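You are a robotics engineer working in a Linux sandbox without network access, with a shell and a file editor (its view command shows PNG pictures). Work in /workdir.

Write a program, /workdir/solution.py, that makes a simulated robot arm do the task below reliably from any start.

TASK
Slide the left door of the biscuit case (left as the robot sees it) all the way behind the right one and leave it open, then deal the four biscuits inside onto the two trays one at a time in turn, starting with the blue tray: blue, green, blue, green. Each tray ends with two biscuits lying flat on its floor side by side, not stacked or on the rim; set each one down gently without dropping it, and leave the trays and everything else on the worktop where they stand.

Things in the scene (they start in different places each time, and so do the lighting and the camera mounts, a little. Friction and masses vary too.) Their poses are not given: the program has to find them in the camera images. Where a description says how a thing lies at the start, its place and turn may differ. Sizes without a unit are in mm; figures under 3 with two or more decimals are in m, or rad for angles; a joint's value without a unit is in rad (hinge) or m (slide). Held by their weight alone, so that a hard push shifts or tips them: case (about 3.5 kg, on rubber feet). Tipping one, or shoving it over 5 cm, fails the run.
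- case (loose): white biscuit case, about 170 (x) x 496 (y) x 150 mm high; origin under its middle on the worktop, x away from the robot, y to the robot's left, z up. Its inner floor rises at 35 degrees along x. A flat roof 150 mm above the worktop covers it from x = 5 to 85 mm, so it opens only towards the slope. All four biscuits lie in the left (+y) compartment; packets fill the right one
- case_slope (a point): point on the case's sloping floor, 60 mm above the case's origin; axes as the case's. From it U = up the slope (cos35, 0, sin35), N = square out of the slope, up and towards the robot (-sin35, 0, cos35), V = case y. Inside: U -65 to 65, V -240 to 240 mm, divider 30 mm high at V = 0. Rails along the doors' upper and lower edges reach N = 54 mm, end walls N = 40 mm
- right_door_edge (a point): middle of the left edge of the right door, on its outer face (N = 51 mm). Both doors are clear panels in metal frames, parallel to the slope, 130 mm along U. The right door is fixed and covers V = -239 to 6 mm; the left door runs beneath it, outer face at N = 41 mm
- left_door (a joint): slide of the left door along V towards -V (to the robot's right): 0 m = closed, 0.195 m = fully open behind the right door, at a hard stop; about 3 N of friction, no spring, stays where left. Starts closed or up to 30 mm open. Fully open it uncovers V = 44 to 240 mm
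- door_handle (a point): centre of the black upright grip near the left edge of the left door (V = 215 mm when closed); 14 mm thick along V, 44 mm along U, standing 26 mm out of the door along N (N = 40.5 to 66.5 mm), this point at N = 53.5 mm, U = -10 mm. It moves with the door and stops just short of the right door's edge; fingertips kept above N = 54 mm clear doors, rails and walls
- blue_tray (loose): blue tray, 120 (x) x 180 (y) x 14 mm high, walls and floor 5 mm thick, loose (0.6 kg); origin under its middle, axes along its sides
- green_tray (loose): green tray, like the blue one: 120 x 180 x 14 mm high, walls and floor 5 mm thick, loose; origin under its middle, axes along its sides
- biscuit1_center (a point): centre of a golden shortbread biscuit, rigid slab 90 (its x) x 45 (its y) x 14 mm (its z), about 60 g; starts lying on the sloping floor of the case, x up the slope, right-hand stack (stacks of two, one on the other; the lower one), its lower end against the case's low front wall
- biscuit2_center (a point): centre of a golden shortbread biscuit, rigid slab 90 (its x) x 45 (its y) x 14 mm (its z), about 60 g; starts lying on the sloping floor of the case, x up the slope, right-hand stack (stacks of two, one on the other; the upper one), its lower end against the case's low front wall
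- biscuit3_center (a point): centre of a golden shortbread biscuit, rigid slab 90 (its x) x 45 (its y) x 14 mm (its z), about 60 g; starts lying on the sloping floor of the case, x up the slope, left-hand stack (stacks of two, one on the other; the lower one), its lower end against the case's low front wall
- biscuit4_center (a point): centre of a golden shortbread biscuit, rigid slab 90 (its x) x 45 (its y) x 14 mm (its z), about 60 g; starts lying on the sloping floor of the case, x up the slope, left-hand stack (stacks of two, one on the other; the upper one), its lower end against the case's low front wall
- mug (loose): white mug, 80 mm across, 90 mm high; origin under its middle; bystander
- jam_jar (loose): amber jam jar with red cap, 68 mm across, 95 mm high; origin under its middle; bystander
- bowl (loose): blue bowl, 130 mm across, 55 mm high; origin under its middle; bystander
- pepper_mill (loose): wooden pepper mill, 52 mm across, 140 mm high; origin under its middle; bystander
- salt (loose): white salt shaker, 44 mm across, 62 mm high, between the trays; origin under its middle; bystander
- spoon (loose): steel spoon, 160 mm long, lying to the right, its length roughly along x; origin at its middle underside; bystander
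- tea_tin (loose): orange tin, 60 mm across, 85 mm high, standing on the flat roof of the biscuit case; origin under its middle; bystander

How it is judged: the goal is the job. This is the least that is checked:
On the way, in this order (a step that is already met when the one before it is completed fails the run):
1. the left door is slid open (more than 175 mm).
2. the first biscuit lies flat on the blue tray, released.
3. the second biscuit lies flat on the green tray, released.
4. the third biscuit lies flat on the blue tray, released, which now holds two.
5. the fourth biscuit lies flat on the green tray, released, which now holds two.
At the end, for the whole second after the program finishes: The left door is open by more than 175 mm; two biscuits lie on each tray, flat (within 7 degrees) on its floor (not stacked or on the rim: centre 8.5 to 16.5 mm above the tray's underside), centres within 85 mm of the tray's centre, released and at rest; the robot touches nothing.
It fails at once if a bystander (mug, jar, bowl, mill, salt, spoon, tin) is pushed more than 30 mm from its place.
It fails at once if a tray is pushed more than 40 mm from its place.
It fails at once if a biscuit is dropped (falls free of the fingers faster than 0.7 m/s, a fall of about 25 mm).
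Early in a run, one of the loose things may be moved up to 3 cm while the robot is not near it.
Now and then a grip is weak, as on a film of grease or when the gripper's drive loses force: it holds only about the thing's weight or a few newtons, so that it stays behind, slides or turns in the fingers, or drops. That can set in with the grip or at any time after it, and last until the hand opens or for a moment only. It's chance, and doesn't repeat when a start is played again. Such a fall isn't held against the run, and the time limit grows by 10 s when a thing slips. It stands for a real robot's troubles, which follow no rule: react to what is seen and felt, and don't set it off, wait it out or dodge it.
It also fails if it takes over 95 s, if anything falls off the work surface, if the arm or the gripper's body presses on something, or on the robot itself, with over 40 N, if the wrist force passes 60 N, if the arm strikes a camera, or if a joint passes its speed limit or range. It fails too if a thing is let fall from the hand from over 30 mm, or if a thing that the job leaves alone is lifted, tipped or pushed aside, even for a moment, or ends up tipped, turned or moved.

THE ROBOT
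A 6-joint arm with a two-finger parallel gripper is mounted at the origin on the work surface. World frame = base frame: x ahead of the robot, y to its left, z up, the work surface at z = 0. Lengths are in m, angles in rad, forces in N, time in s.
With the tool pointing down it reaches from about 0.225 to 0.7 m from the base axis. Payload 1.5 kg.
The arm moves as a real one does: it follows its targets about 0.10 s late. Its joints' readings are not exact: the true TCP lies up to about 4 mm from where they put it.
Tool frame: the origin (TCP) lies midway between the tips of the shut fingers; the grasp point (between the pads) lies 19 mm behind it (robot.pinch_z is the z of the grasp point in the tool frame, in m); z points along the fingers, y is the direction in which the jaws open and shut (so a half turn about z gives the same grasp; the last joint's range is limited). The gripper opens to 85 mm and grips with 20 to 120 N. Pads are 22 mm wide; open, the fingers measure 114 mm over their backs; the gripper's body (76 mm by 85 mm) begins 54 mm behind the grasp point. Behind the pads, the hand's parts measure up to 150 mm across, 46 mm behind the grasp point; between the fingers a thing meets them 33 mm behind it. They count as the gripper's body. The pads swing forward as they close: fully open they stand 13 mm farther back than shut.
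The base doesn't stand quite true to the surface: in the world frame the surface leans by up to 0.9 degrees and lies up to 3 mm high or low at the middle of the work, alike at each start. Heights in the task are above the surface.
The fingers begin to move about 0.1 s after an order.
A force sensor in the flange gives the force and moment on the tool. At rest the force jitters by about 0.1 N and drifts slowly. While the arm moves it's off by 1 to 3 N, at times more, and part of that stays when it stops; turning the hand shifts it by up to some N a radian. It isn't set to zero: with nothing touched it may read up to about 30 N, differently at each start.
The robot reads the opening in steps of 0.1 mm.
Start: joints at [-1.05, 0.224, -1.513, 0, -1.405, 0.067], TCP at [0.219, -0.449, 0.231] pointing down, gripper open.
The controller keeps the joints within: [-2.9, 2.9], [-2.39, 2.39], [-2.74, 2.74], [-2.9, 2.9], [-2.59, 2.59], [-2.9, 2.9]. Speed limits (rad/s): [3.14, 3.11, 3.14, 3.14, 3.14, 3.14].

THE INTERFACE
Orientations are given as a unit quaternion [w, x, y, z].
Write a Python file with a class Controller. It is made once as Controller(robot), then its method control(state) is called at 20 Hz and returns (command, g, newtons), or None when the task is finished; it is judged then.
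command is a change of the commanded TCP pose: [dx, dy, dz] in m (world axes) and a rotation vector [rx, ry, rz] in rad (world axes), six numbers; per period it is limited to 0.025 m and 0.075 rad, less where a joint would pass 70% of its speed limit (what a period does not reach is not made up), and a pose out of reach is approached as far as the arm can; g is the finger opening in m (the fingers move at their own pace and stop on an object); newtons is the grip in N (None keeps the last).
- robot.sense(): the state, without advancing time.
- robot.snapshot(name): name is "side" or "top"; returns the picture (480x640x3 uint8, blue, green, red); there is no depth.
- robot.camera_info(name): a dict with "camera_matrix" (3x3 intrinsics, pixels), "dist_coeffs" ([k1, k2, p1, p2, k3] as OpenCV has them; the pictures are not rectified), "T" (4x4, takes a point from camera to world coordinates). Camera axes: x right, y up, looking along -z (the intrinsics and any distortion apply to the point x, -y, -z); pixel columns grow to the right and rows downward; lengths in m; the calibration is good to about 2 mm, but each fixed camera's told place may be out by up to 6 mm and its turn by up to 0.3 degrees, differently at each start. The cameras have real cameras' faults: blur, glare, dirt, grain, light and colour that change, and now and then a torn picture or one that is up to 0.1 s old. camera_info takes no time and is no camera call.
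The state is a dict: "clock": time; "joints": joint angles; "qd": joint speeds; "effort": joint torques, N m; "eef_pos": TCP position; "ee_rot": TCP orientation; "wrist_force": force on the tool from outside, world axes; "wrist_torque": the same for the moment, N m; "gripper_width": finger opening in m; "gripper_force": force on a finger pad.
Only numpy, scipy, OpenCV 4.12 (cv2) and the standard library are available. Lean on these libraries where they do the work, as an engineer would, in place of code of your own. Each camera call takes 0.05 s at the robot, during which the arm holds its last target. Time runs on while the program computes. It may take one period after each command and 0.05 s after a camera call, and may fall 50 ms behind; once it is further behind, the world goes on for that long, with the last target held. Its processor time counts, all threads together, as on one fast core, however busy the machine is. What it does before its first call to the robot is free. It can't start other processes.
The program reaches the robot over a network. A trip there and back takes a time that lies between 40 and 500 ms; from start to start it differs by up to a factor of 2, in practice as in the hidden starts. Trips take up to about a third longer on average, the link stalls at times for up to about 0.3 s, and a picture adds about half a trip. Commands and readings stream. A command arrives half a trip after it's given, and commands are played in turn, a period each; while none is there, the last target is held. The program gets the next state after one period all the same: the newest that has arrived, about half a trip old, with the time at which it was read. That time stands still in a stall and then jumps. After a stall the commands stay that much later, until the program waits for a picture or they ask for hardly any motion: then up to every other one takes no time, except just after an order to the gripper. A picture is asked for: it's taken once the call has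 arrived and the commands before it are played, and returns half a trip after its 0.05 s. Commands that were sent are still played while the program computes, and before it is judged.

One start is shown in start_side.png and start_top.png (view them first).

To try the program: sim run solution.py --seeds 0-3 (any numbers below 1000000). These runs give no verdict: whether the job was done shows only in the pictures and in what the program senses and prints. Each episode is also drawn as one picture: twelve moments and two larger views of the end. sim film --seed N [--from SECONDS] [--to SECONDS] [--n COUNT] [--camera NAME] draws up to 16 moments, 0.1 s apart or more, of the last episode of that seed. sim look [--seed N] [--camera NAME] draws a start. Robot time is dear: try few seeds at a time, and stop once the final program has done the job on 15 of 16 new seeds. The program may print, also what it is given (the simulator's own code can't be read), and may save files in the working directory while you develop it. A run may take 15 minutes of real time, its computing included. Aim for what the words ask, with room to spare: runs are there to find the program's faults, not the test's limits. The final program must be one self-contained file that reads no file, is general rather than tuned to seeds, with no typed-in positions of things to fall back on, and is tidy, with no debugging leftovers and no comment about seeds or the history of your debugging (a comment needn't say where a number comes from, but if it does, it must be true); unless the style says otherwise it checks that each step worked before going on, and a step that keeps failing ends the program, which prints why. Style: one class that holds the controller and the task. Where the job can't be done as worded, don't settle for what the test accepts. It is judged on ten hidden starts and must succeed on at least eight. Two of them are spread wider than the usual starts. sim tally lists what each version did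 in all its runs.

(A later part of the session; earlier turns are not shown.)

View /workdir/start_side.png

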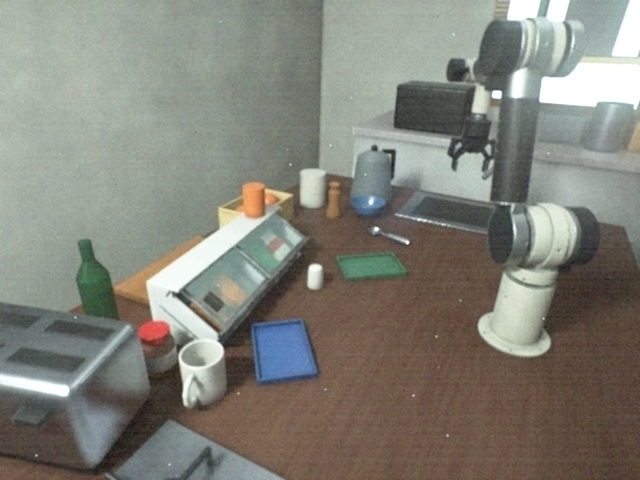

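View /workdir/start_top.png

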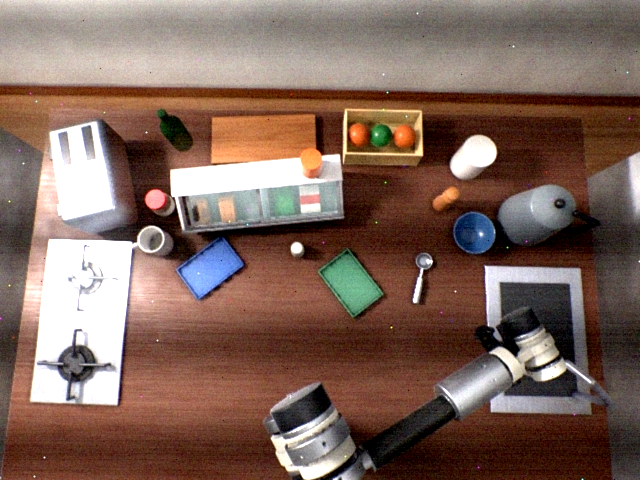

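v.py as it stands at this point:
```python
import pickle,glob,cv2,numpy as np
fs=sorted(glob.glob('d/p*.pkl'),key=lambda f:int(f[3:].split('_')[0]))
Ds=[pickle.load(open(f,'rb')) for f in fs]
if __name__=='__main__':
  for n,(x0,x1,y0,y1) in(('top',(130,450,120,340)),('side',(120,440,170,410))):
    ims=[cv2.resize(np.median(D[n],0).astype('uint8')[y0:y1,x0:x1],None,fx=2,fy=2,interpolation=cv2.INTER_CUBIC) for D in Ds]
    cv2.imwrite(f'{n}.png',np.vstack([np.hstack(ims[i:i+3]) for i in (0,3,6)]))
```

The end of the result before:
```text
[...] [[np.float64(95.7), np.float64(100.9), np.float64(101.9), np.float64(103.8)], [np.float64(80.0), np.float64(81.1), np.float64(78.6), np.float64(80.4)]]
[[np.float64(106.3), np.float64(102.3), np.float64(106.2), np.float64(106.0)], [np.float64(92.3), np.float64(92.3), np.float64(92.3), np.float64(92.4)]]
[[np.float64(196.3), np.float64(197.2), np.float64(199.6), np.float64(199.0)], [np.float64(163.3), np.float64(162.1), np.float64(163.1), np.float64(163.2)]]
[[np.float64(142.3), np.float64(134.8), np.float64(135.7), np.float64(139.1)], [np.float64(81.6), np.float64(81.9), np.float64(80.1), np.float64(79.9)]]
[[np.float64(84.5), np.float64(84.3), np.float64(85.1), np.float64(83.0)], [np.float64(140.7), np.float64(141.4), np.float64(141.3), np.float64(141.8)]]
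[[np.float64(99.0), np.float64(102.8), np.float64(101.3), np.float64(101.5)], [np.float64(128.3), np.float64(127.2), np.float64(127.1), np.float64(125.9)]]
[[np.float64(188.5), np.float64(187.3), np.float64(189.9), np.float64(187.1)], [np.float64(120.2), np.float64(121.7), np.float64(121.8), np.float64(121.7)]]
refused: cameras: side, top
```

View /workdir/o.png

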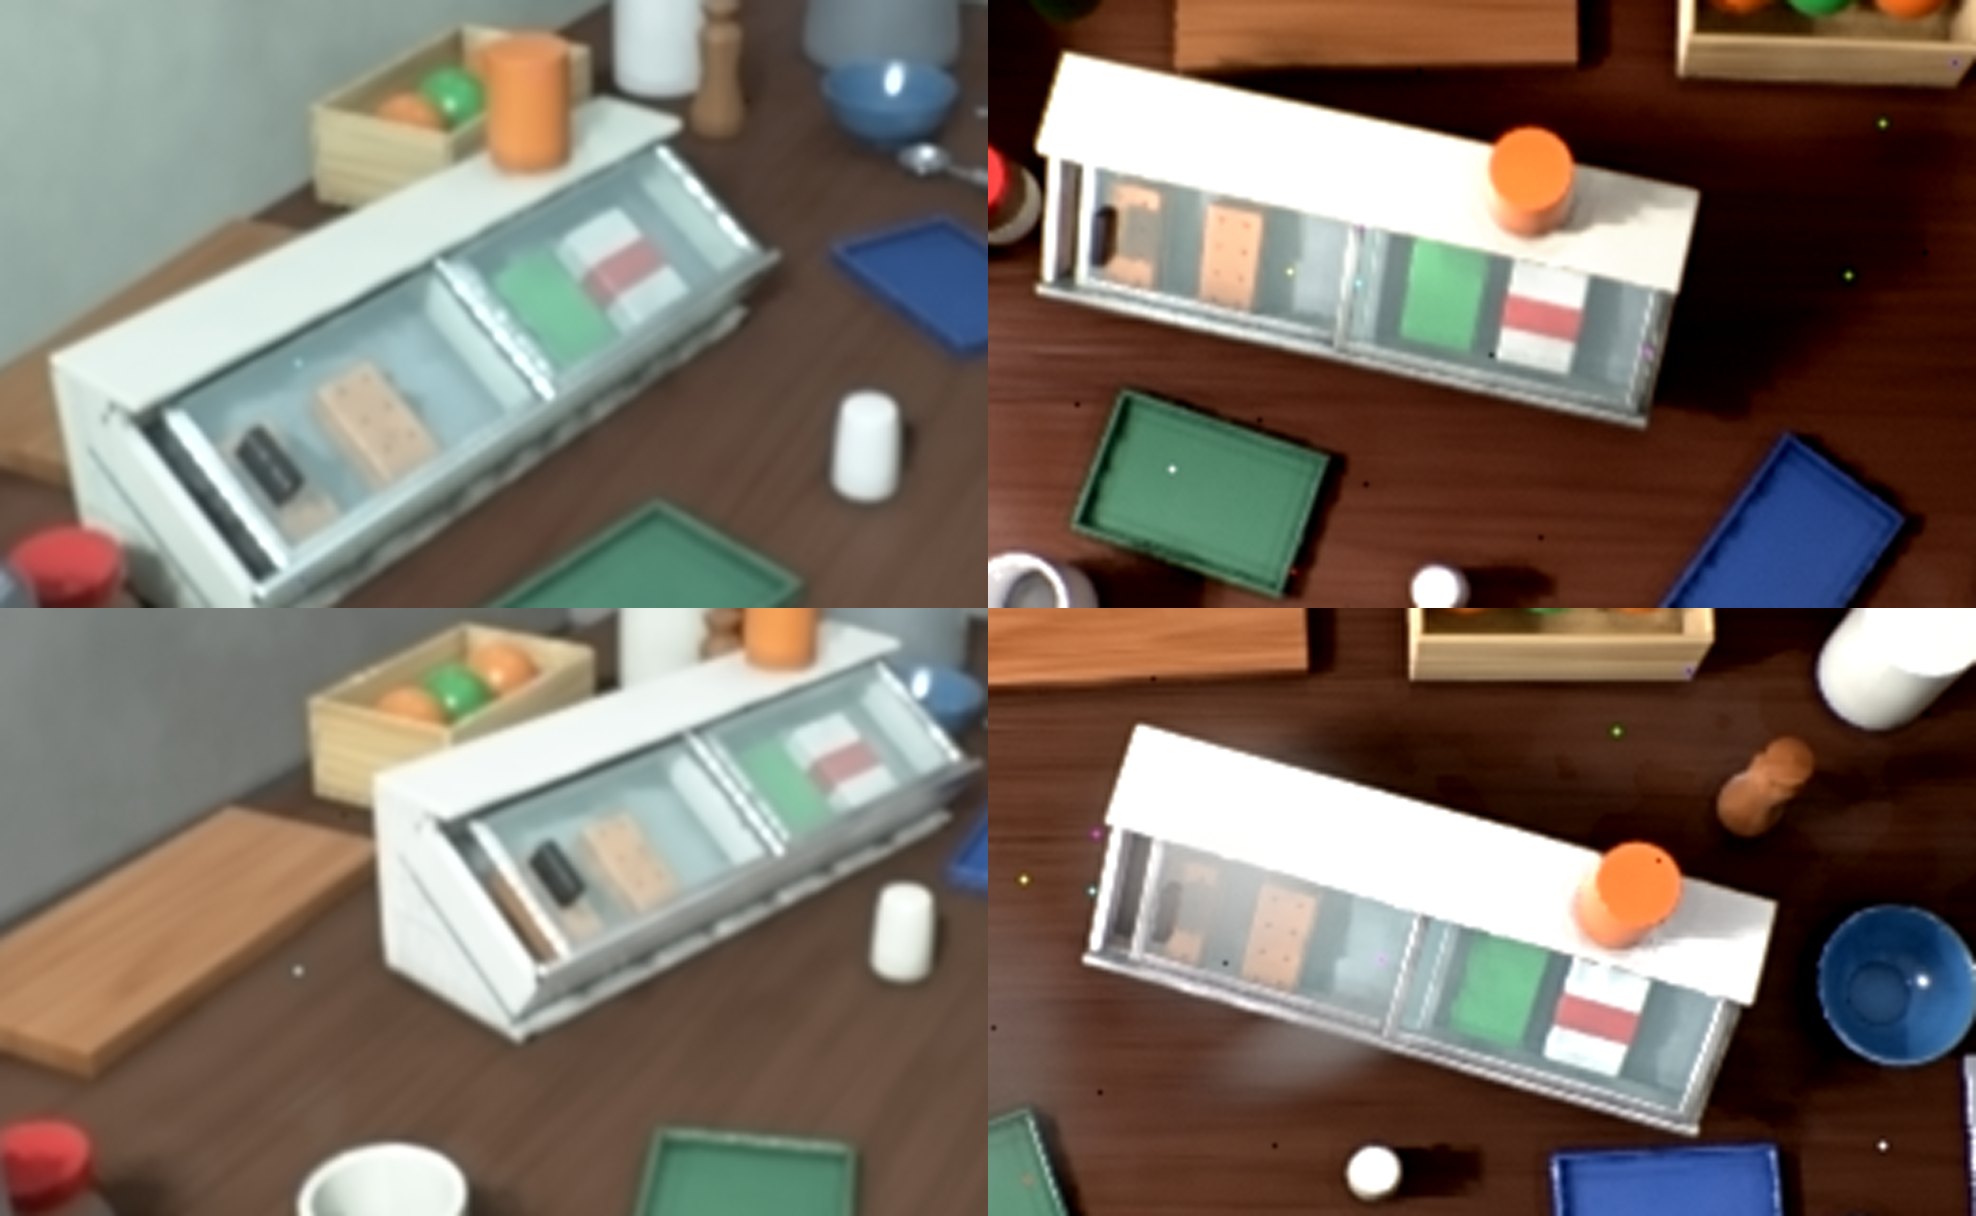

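```bash
cd /workdir; cat > vis0.py <<'E'
from v import *
import time
from scipy.optimize import least_squares
from scipy.spatial.transform import Rotation as Rot
c,s=np.cos(np.radians(35)),np.sin(np.radians(35))
def sl(u,v,n): return np.array([u*c-n*s,v,60+u*s+n*c])
def proj(info,P):
    T=info['T']; q=(P-T[:3,3])@T[:3,:3]*[1,-1,-1]
    return q[...,:2]/q[...,2:]*np.diag(info['camera_matrix'])[:2]+info['camera_matrix'][:2,2]
def und(D,n): 
    i=D['info'][n]; return cv2.undistort(np.median(D[n],0).astype('uint8'),i['camera_matrix'],i['dist_coeffs'])
def W(p,P): return Rot.from_euler('z',p[2]).apply(P)+[p[0],p[1],0]
roof=[((5,-248,150),(5,248,150)),((85,-248,150),(85,248,150)),((5,248,150),(85,248,150)),((5,-248,150),(85,-248,150))]
segs={'top':roof+[(sl(-70,-248,54),sl(-70,248,54)),(sl(-65,248,40),sl(40,248,40)),(sl(-65,-248,40),sl(40,-248,40)),(sl(-65,6,51),sl(50,6,51))],
'side':roof+[((85,248,0),(85,248,150)),((85,248,0),(-55,248,0)),(sl(-65,6,51),sl(50,6,51)),(sl(-65,-239,51),sl(50,-239,51)),(sl(-70,-248,54),sl(-70,248,54)),((-55,248,0),(-55,-248,0))]}
def samp(sg,n=8):
    P=[];Tn=[]
    for a,b in sg:
        a=np.array(a,float)/1e3;b=np.array(b,float)/1e3;L=np.linalg.norm(b-a);m=n if L>.3 else n*5//8
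        for t in (np.arange(m)+.5)/m: P.append(a+t*(b-a));Tn.append((b-a)/L)
    return np.array(P),np.array(Tn)
def omaps(im):
    f=cv2.GaussianBlur(np.log(im.astype('f4')+25),(0,0),.9)
    gx=cv2.Sobel(f,-1,1,0)/8;gy=cv2.Sobel(f,-1,0,1)/8
    one=np.ones((1,3),'f4')/3
    a,b,d=[cv2.transform(x,one) for x in(gx*gx,gx*gy,gy*gy)]
    tr=a+d+1e-9;m=np.sqrt(tr); w=m/(m+.03)
    o=[]
    for k in range(12):
        t=k*np.pi/12; o.append(cv2.dilate(w*((a*np.cos(t)**2+2*b*np.cos(t)*np.sin(t)+d*np.sin(t)**2)/tr).astype('f4')**8,np.ones((3,3))))
    return np.array(o)
def coarse(D):
    X,Y=np.meshgrid(np.arange(.42,.78,.007),np.arange(-.24,.24,.007));G=np.c_[X.ravel(),Y.ravel(),0*X.ravel()]
    yaws=np.radians(np.arange(-36,37,2));S=np.zeros((len(yaws),len(G)))
    for n in('top','side'):
        i=D['info'][n];O=omaps(und(D,n));P,Tn=samp(segs[n])
        for j,y in enumerate(yaws):
            p=W([0,0,y],P);t=W([0,0,y],Tn);m=G.mean(0)
            d=proj(i,p+m+t*.01)-proj(i,p+m);k=np.round((np.arctan2(d[:,1],d[:,0])+np.pi/2)/np.pi*12).astype(int)%12
            u=np.round(proj(i,p[:,None]+G)).astype(int)
            S[j]+=O[k[:,None],u[...,1].clip(0,479),u[...,0].clip(0,639)].mean(0)
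    j,g=np.unravel_index(S.argmax(),S.shape)
    far=np.linalg.norm(G-G[g],axis=1)>.04
    return np.array([*G[g,:2],yaws[j]]),S.max(),S[:,far].max()
if __name__=='__main__':
    out=[];ps=[]
    for D in Ds:
        t=time.time();p,a,b=coarse(D);print(p.round(3),a,b,time.time()-t);ps.append(p)
        row=[]
        for n in('top','side'):
            im=cv2.resize(und(D,n),None,fx=2,fy=2,interpolation=cv2.INTER_CUBIC);i=D['info'][n]
            for a,b in segs[n]:
                u=(proj(i,W(p,np.array([a,b])/1e3))*2+.5).round().astype(int);cv2.line(im,u[0],u[1],(0,0,255),1)
            m=(proj(i,np.array([p[0],p[1],.07]))*2).astype(int);row.append(im[m[1]-150:m[1]+150,m[0]-240:m[0]+240])
        out.append(np.hstack(row))
    np.save('ps.npy',ps)
    cv2.imwrite('o.png',np.hstack([np.vstack(out[:5]),np.vstack(out[5:10])]))
E
python3 vis0.py
```

View /workdir/o.png

```text
[ 0.553 -0.093 -0.279] 1.3284002542495728 0.8034859597682953 1.0103564262390137
[0.623 0.068 0.105] 1.0816900432109833 0.7444222867488861 0.9445762634277344
[ 0.63   0.012 -0.035] 1.4087477326393127 0.9434788823127747 0.9034790992736816
[ 0.637 -0.002  0.   ] 1.3844242095947266 0.9132148027420044 0.897071361541748
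[ 0.644 -0.065  0.07 ] 1.5045042634010315 0.9600950479507446 0.9679150581359863
[0.616 0.033 0.035] 0.9289538860321045 0.6875199675559998 0.8748805522918701
[ 0.609 -0.016 -0.244] 1.4219881892204285 0.8923163712024689 1.0355849266052246
[0.651 0.033 0.035] 1.4099892973899841 0.9663273990154266 0.8463406562805176
[ 0.616  0.145 -0.209] 1.506516456604004 0.9503393769264221 0.9070398807525635
[ 0.644 -0.002  0.   ] 0.9891093969345093 0.6828218102455139 0.9315276145935059
```

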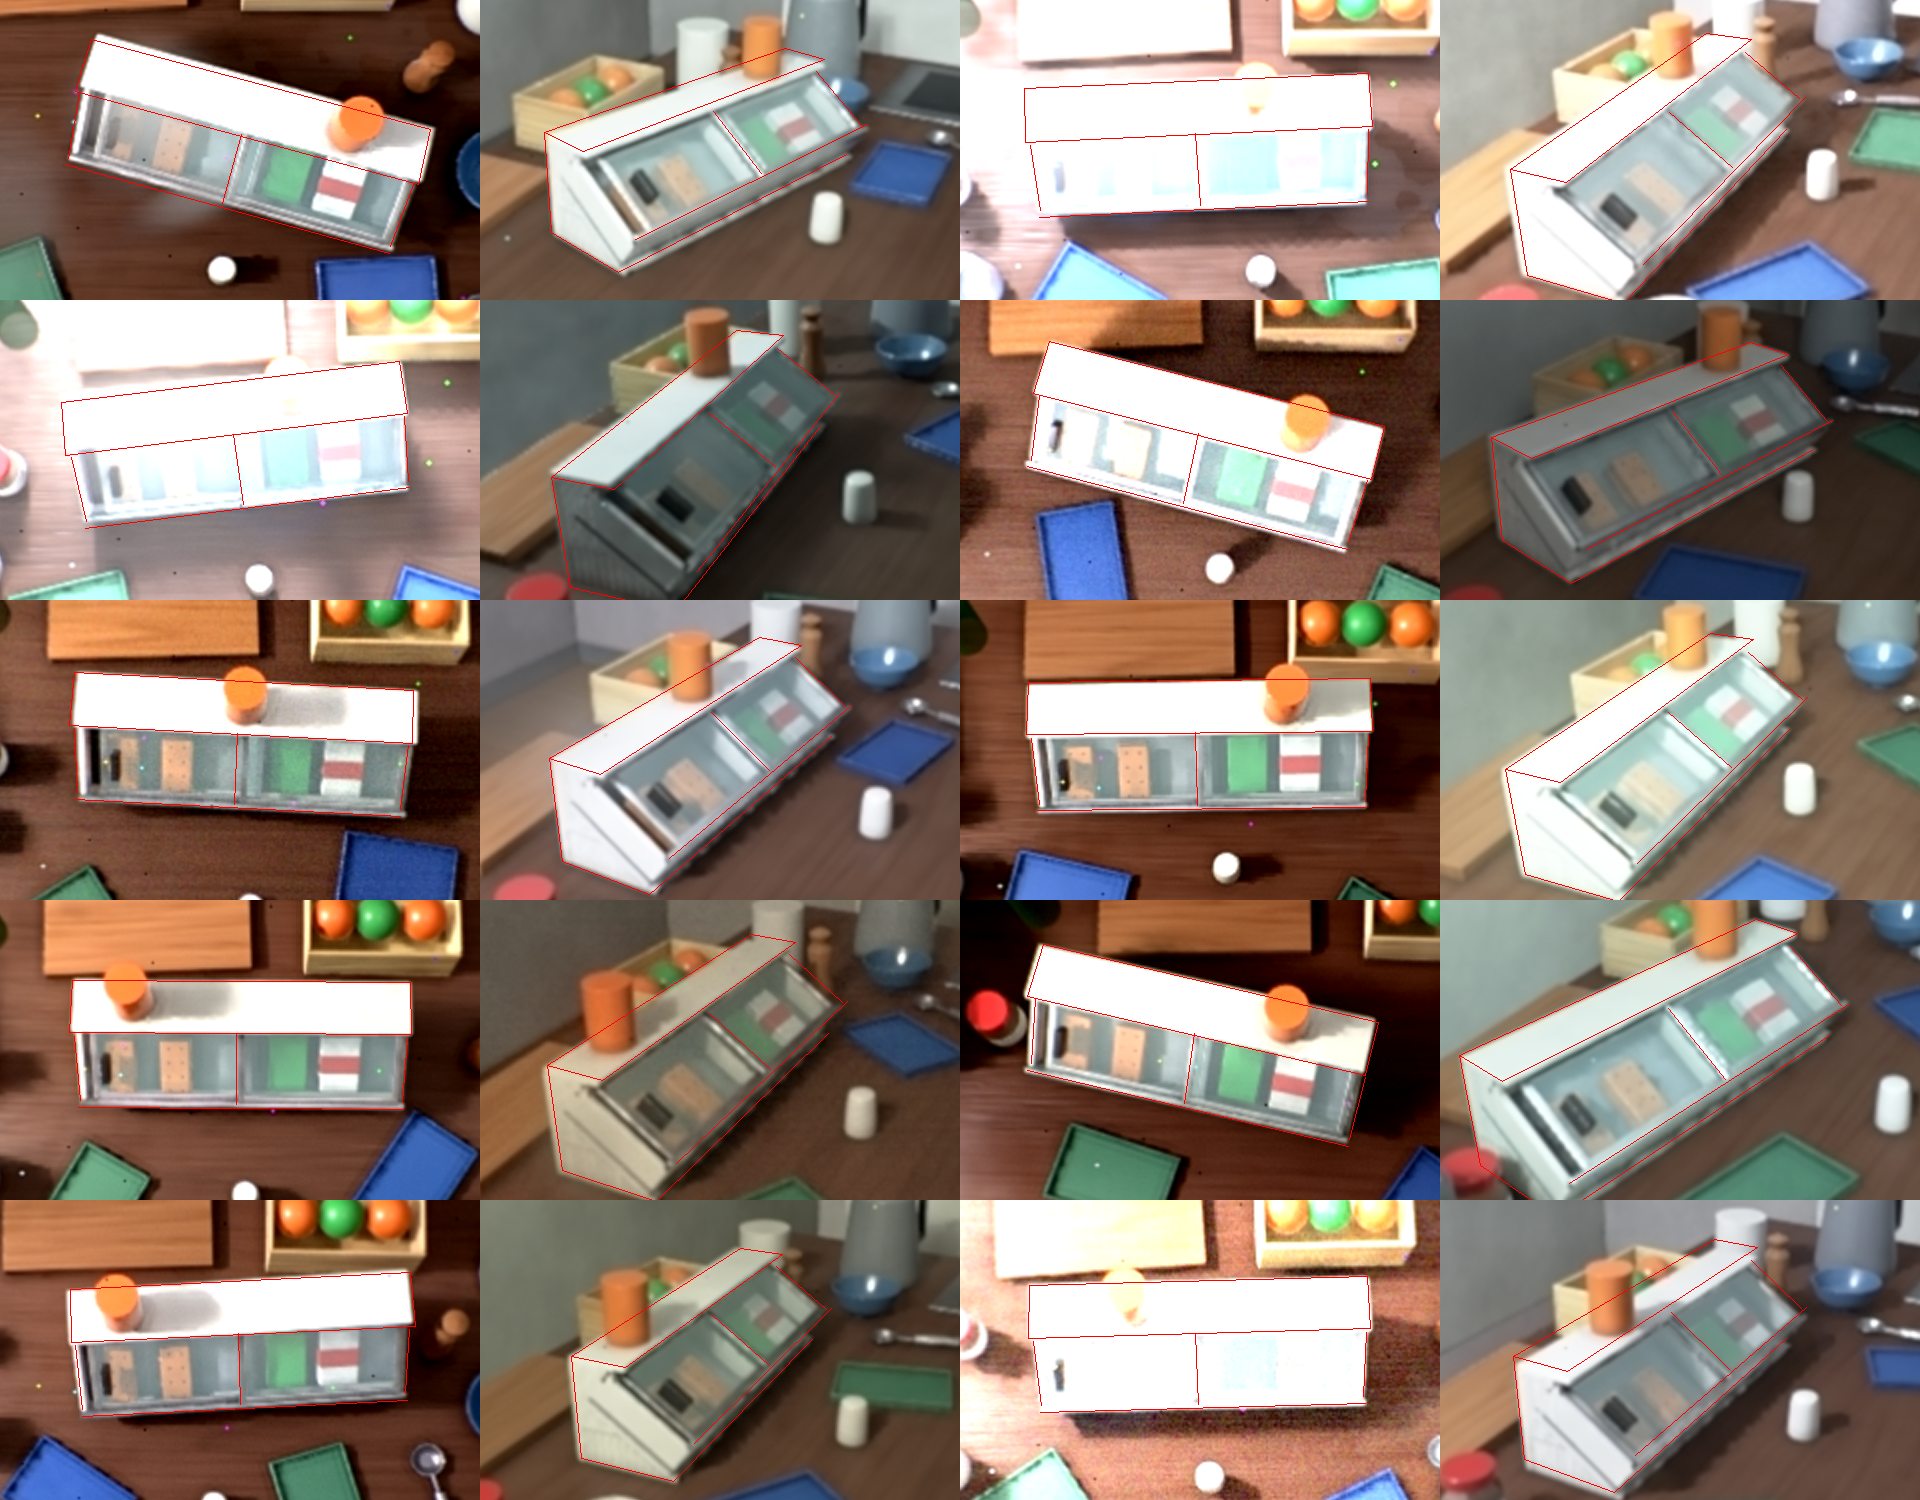

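```bash
cd /workdir; cat > vis1.py <<'E'
from vis0 import *
import itertools
from scipy.ndimage import map_coordinates
U=np.array([c,0,s]);N=np.array([-s,0,c]);X,Y,Z=np.eye(3)
CE=[((5,-248,150),(5,248,150),X,'ts'),((85,-248,150),(85,248,150),-X,'ts'),((5,248,150),(85,248,150),-Y,'t'),((5,-248,150),(85,-248,150),Y,'ts'),
(sl(-70,-248,54),sl(-70,248,54),U,'t'),(sl(-65,248,40),sl(40,248,40),-Y,'t'),(sl(-65,-248,40),sl(40,-248,40),Y,'t'),
((85,248,10),(85,248,140),-X,'s'),((80,248,0),(-50,248,0),Z,'s'),(sl(-60,-240,51),sl(50,-240,51),Y,'s'),((-55,240,0),(-55,-240,0),Z,'s')]
def feat(im,k):
    f=cv2.GaussianBlur(im.astype('f4'),(0,0),.7);b,g,r=cv2.split(f)
    if k=='case': return (b+g+r)/3/255
    if k=='blue': return (b-r)/(b+r+30)
    if k=='green': return (g-r)/(g+r+30)*1.5
    return (r-b)/(r+b+30)
def box_edges(lo,hi,eye):
    E=[];lo=np.array(lo,float);hi=np.array(hi,float);m=(lo+hi)/2;h=(hi-lo)/2;I=np.eye(3)
    for i,j,k in((0,1,2),(1,2,0),(2,0,1)):
        for a,b in itertools.product((-1,1),repeat=2):
            fa=a*(eye[j]-m[j])>h[j];fb=b*(eye[k]-m[k])>h[k]
            if fa!=fb and h[i]>.01:
                p=m+a*h[j]*I[j]+b*h[k]*I[k];E.append((p-h[i]*I[i],p+h[i]*I[i],-b*I[k] if fa else -a*I[j]))
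    return E
def pts(E,n=10):
    t=np.linspace(.08,.92,n)[:,None]
    return [np.concatenate(x) for x in zip(*[(a+t*(b-a),np.tile((b-a)/np.linalg.norm(b-a),(n,1)),np.tile(w,(n,1))) for a,b,w in E])]
def ortho(info,f,z):
    xs=np.arange(.15,.7,.004);ys=np.arange(-.55,.55,.004);G=np.dstack([*np.meshgrid(xs,ys),np.full((len(ys),len(xs)),z)])
    return cv2.remap(f,proj(info,G).astype('f4'),None,cv2.INTER_LINEAR),G
def tray(D,ims,k):
    m=0
    for n in ims:
        o,G=ortho(D['info'][n],feat(ims[n],k),.01);m=m+np.clip((o-np.median(o))/.25,0,1)/2
    best=[]
    a,b=np.meshgrid(*[np.arange(-33,34)*.004]*2)
    for y in np.radians(np.arange(0,180,6)):
        d=np.maximum(abs(a*np.cos(y)+b*np.sin(y))-.06,abs(-a*np.sin(y)+b*np.cos(y))-.09)
        i=d<0;r=(d>0)&(d<.016);S=cv2.filter2D(m,-1,(i/i.sum()-r/r.sum()).astype('f4'));j=np.unravel_index(S.argmax(),S.shape);best.append((S.max(),*G[j][:2],y))
    return np.array(max(best))
def model(x):
    infos={}
    for k,n in enumerate(('top','side')):
        T=D['info'][n]['T'].copy();T[:3,:3]=Rot.from_rotvec(x[k*6+3:k*6+6]).as_matrix()@T[:3,:3];T[:3,3]+=x[k*6:k*6+3]
        R=Rot.from_rotvec([x[12],x[13],0]).as_matrix();o=np.array([.5,0,0]);T[:3,3]=R.T@(T[:3,3]-o-[0,0,x[14]])+o;T[:3,:3]=R.T@T[:3,:3]
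        infos[n]=dict(D['info'][n],T=T)
    return infos
def W2(p,P):
    cs,sn=np.cos(p[2]),np.sin(p[2]);return P@np.array([[cs,sn,0],[-sn,cs,0],[0,0,1]])+[p[0],p[1],0]
if __name__=='__main__':
  ps=np.load('ps.npy');R={'top':[],'side':[]};XS=[]
  for D,p in zip(Ds,ps):
    t0=time.time();ims={n:und(D,n) for n in('top','side')};tb,tg=tray(D,ims,'blue'),tray(D,ims,'green')
    x=np.r_[np.zeros(15),p,tb[1:],tg[1:]];sig=np.r_[([.0035]*3+[.0025]*3)*2,.02,.02,.005]
    F={(n,k):feat(ims[n],k) for n in ims for k in('case','blue','green')}
    for rad in(6,4,2.5):
        inf=model(x);M=[]
        for n in ims:
            for j,k in enumerate(('case','blue','green')):
                p=x[15+3*j:18+3*j]
                if j==0:E=[(np.array(a)/1e3,np.array(b)/1e3,w) for a,b,w,cs in CE if n[0] in cs]
                else:E=box_edges((-.06,-.09,0),(.06,.09,.014),Rot.from_euler('z',-p[2]).apply(inf[n]['T'][:3,3]-[p[0],p[1],0]))
                P,Tn,In=pts(E);u=proj(inf[n],W2(p,P));t=proj(inf[n],W2(p,P+Tn*.001))-u;w=proj(inf[n],W2(p,P+In*.001))-u
                nr=t[:,::-1]*[1,-1];nr/=np.linalg.norm(nr,axis=1)[:,None];sc=(nr*w).sum(1);nr*=np.sign(sc)[:,None]
                o=np.arange(-rad-.5,rad+.6,.25);q=u[:,None]+o[:,None]*nr[:,None]
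                pr=map_coordinates(F[n,k],[q[...,1],q[...,0]],order=1);g=pr[:,4:]-pr[:,:-4];b=g.argmax(1);st=g.max(1)
                wt=np.clip(st/.05,0,1)*(b>0)*(b<g.shape[1]-1)*(st>.012)
                M.append((n,j,P,u+o[b+2][:,None]*nr,nr,wt,abs(sc)))
        def res(x,raw=False):
            inf=model(x);r=[((q-proj(inf[n],W2(x[15+3*j:18+3*j],P)))*nr).sum(1) for n,j,P,q,nr,wt,sc in M]
            if raw:return r
            r=np.concatenate([a*m[5] for a,m in zip(r,M)]);r=np.sign(r)*np.sqrt(np.log1p((r/1.)**2))/1.5
            return np.r_[r,x[:15]/sig]
        x=least_squares(res,x,x_scale=.003,max_nfev=8).x
    for r,m in zip(res(x,1),M):
        if m[1]==0:R[m[0]].append(np.nanmedian(np.where(m[5]>.3,r/m[6],np.nan).reshape(-1,10),axis=1))
    np.set_printoptions(precision=1,suppress=True,linewidth=200);print(x[:15]*1e3,x[15:]*1e3,tb[0].round(2),tg[0].round(2),round(time.time()-t0,2));XS.append(x)
  for n in R: print(n);print(np.array(R[n]))
  print(np.mean(XS,0)[:15]*1e3);np.save('xs.npy',XS)
  # views rectified onto the plane of the upper biscuits
  out=[]
  for D,x in zip(Ds,XS):
    inf=model(x);v,u=np.meshgrid(np.arange(270,-30,-.6),np.arange(75,-105,-.6));P=(u[...,None]*U+v[...,None]*Y+28*N+60*Z)/1e3
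    r=[cv2.remap(und(D,n),proj(inf[n],W2(x[15:18],P)).astype('f4'),None,cv2.INTER_CUBIC) for n in inf]
    for im in r:
        for vv in(240,200,150,100,50):cv2.line(im,(int((270-vv)/.6),0),(int((270-vv)/.6),300),(0,0,255))
        for uu in(25,-65):cv2.line(im,(0,int((75-uu)/.6)),(500,int((75-uu)/.6)),(0,0,255))
    out.append(np.hstack(r))
  cv2.imwrite('o.png',np.hstack([np.vstack(out[:5]),np.vstack(out[5:10])]))
E
python3 vis1.py 2>/dev/null
```

View /workdir/o.png

```text
[-2.5  1.2 -3.2  0.7  1.6  0.9  2.5 -1.2  2.7 -1.9 -0.9  0.2 20.2 -0.6  0.9] [ 553.2  -94.8 -284.5  342.9  278.4  345.9  334.2 -302.3   33.6] 0.72 0.69 0.46
[ 0.4 -0.3 -3.3 -0.9 -0.1 -0.5 -0.4  0.3  2.3 -0.5 -0.2  0.3  6.2 -5.5  2.1] [625.5  67.5  83.9 371.7 332.1 231.  370.4 332.  234.8] 0.68 0.64 0.38
[ 0.3  1.7 -2.6  0.9  0.1  0.3 -0.3 -1.6  1.9 -1.5 -0.3 -0.6 17.5 -2.   1.4] [ 628.    10.6  -30.   357.   287.9  605.7  445.8 -236.3 2988. ] 0.7 0.64 0.4
[ 2.2 -0.2 -1.3 -0.5 -1.4  0.1 -2.2  0.2  2.7 -0.9 -0.1 -1.2  9.8 12.7 -2.8] [ 641.8   -2.9    1.7  401.2  232.8 1062.6  585.7 -566.9   -1.9] 0.74 0.62 0.42
[ 1.5  0.3 -1.4  0.3 -0.8 -1.1 -1.5 -0.3  0.5 -0.4  0.2  0.3 -1.9  1.7  1.9] [ 646.5  -60.7   85.3  413.4 -197.5 1871.8  421.4  198.8 2567.7] 0.64 0.57 0.45
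[ 1.1  0.6 -2.4  0.7 -0.7 -0.3 -1.1 -0.6  1.2 -1.2  0.  -0.3  9.3 14.1  2.4] [ 615.5   36.7   16.8  385.4 -250.3  114.9  390.7  193.4 2598.3] 0.68 0.62 0.44
[ 0.6  0.1 -2.1  0.  -0.1  0.1 -0.6 -0.1  1.4 -0.7 -0.1 -0.4 -1.1 -6.5  1.4] [ 607.8  -13.5 -258.3  341.8 -317.5 1158.6  443.6  161.7 1752.3] 0.62 0.66 0.39
[ 2.8  0.6 -1.2  0.7 -1.7 -0.7 -2.8 -0.6  1.3 -1.1  0.5 -0.8  1.3 -2.2 -0.3] [ 653.3   34.5   41.9  368.9 -213.4 1044.   431.   235.9 2943.4] 0.62 0.6 0.39
[-0.9 -0.5 -2.  -0.2  0.5  0.3  0.9  0.5  0.8 -0.5 -0.3  0.2 13.3 11.4  2.5] [ 612.6  149.2 -188.5  424.8  278.1 2852.6  378.3 -200.9  960.3] 0.64 0.57 0.44
[-1.7  2.8 -5.6  1.5  1.8  0.8  1.7 -2.8  4.7 -3.1 -1.8 -0.3 19.7  6.6  1.7] [637.2   4.3   8.9 404.4 280.5 583.8 402.6 278.8 562.2] 0.7 0.63 0.46
top
[[ 0.2 -0.6  0.   0.7  0.6  0.  -0. ]
 [-2.7 -3.  -1.5 -1.3 -0.1 -0.7  1.4]
 [-0.3 -1.5 -0.4  0.   0.1 -0.7 -1.2]
 [-0.2 -0.7 -0.  -0.3  0.1 -0.3 -0.4]
 [-0.7 -0.8  0.  -0.7 -0.  -0.3  0.4]
 [-3.1 -4.4  nan -0.7 -0.5 -1.2  0.8]
 [-2.5 -2.2  0.4 -0.7 -0.7 -0.7 -0.4]
 [-0.5 -0.3 -0.3  0.2  0.3 -0.6  0.1]
 [-0.6 -1.3  0.3  0.5  0.9  0.4  0.1]
 [ nan -2.6 -0.6 -1.4 -2.  -1.3 -0.6]]
side
[[ -6.1  -1.   -7.6  -0.4   1.1   1.1  -3.2]
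 [  0.9  -0.4  -2.8   0.2   8.4   3.2  -5. ]
 [ -3.7   0.5  -7.7  -0.6   1.1   0.2   nan]
 [ -2.6  -0.3  -0.9  -0.5   1.9   3.2  -7.7]
 [ -3.6   1.4  -3.   -0.5   0.5   1.6   8.7]
 [ -7.4  -6.5 -11.7  -0.7   1.6   6.2  -5.9]
 [ -5.1  -4.5  -2.4  -3.8   2.7   3.   -2.1]
 [ -7.6  -2.   -0.4  -0.3   1.4  -0.1  11.8]
 [ -5.2  -1.5  -5.7  -0.9   3.1   1.8  -3.5]
 [ -2.   -1.1  -4.3  -1.    1.3   3.6  -6.5]]
[ 0.4  0.6 -2.5  0.3 -0.1 -0.  -0.4 -0.6  1.9 -1.2 -0.3 -0.3  9.4  3.   1.1]
```

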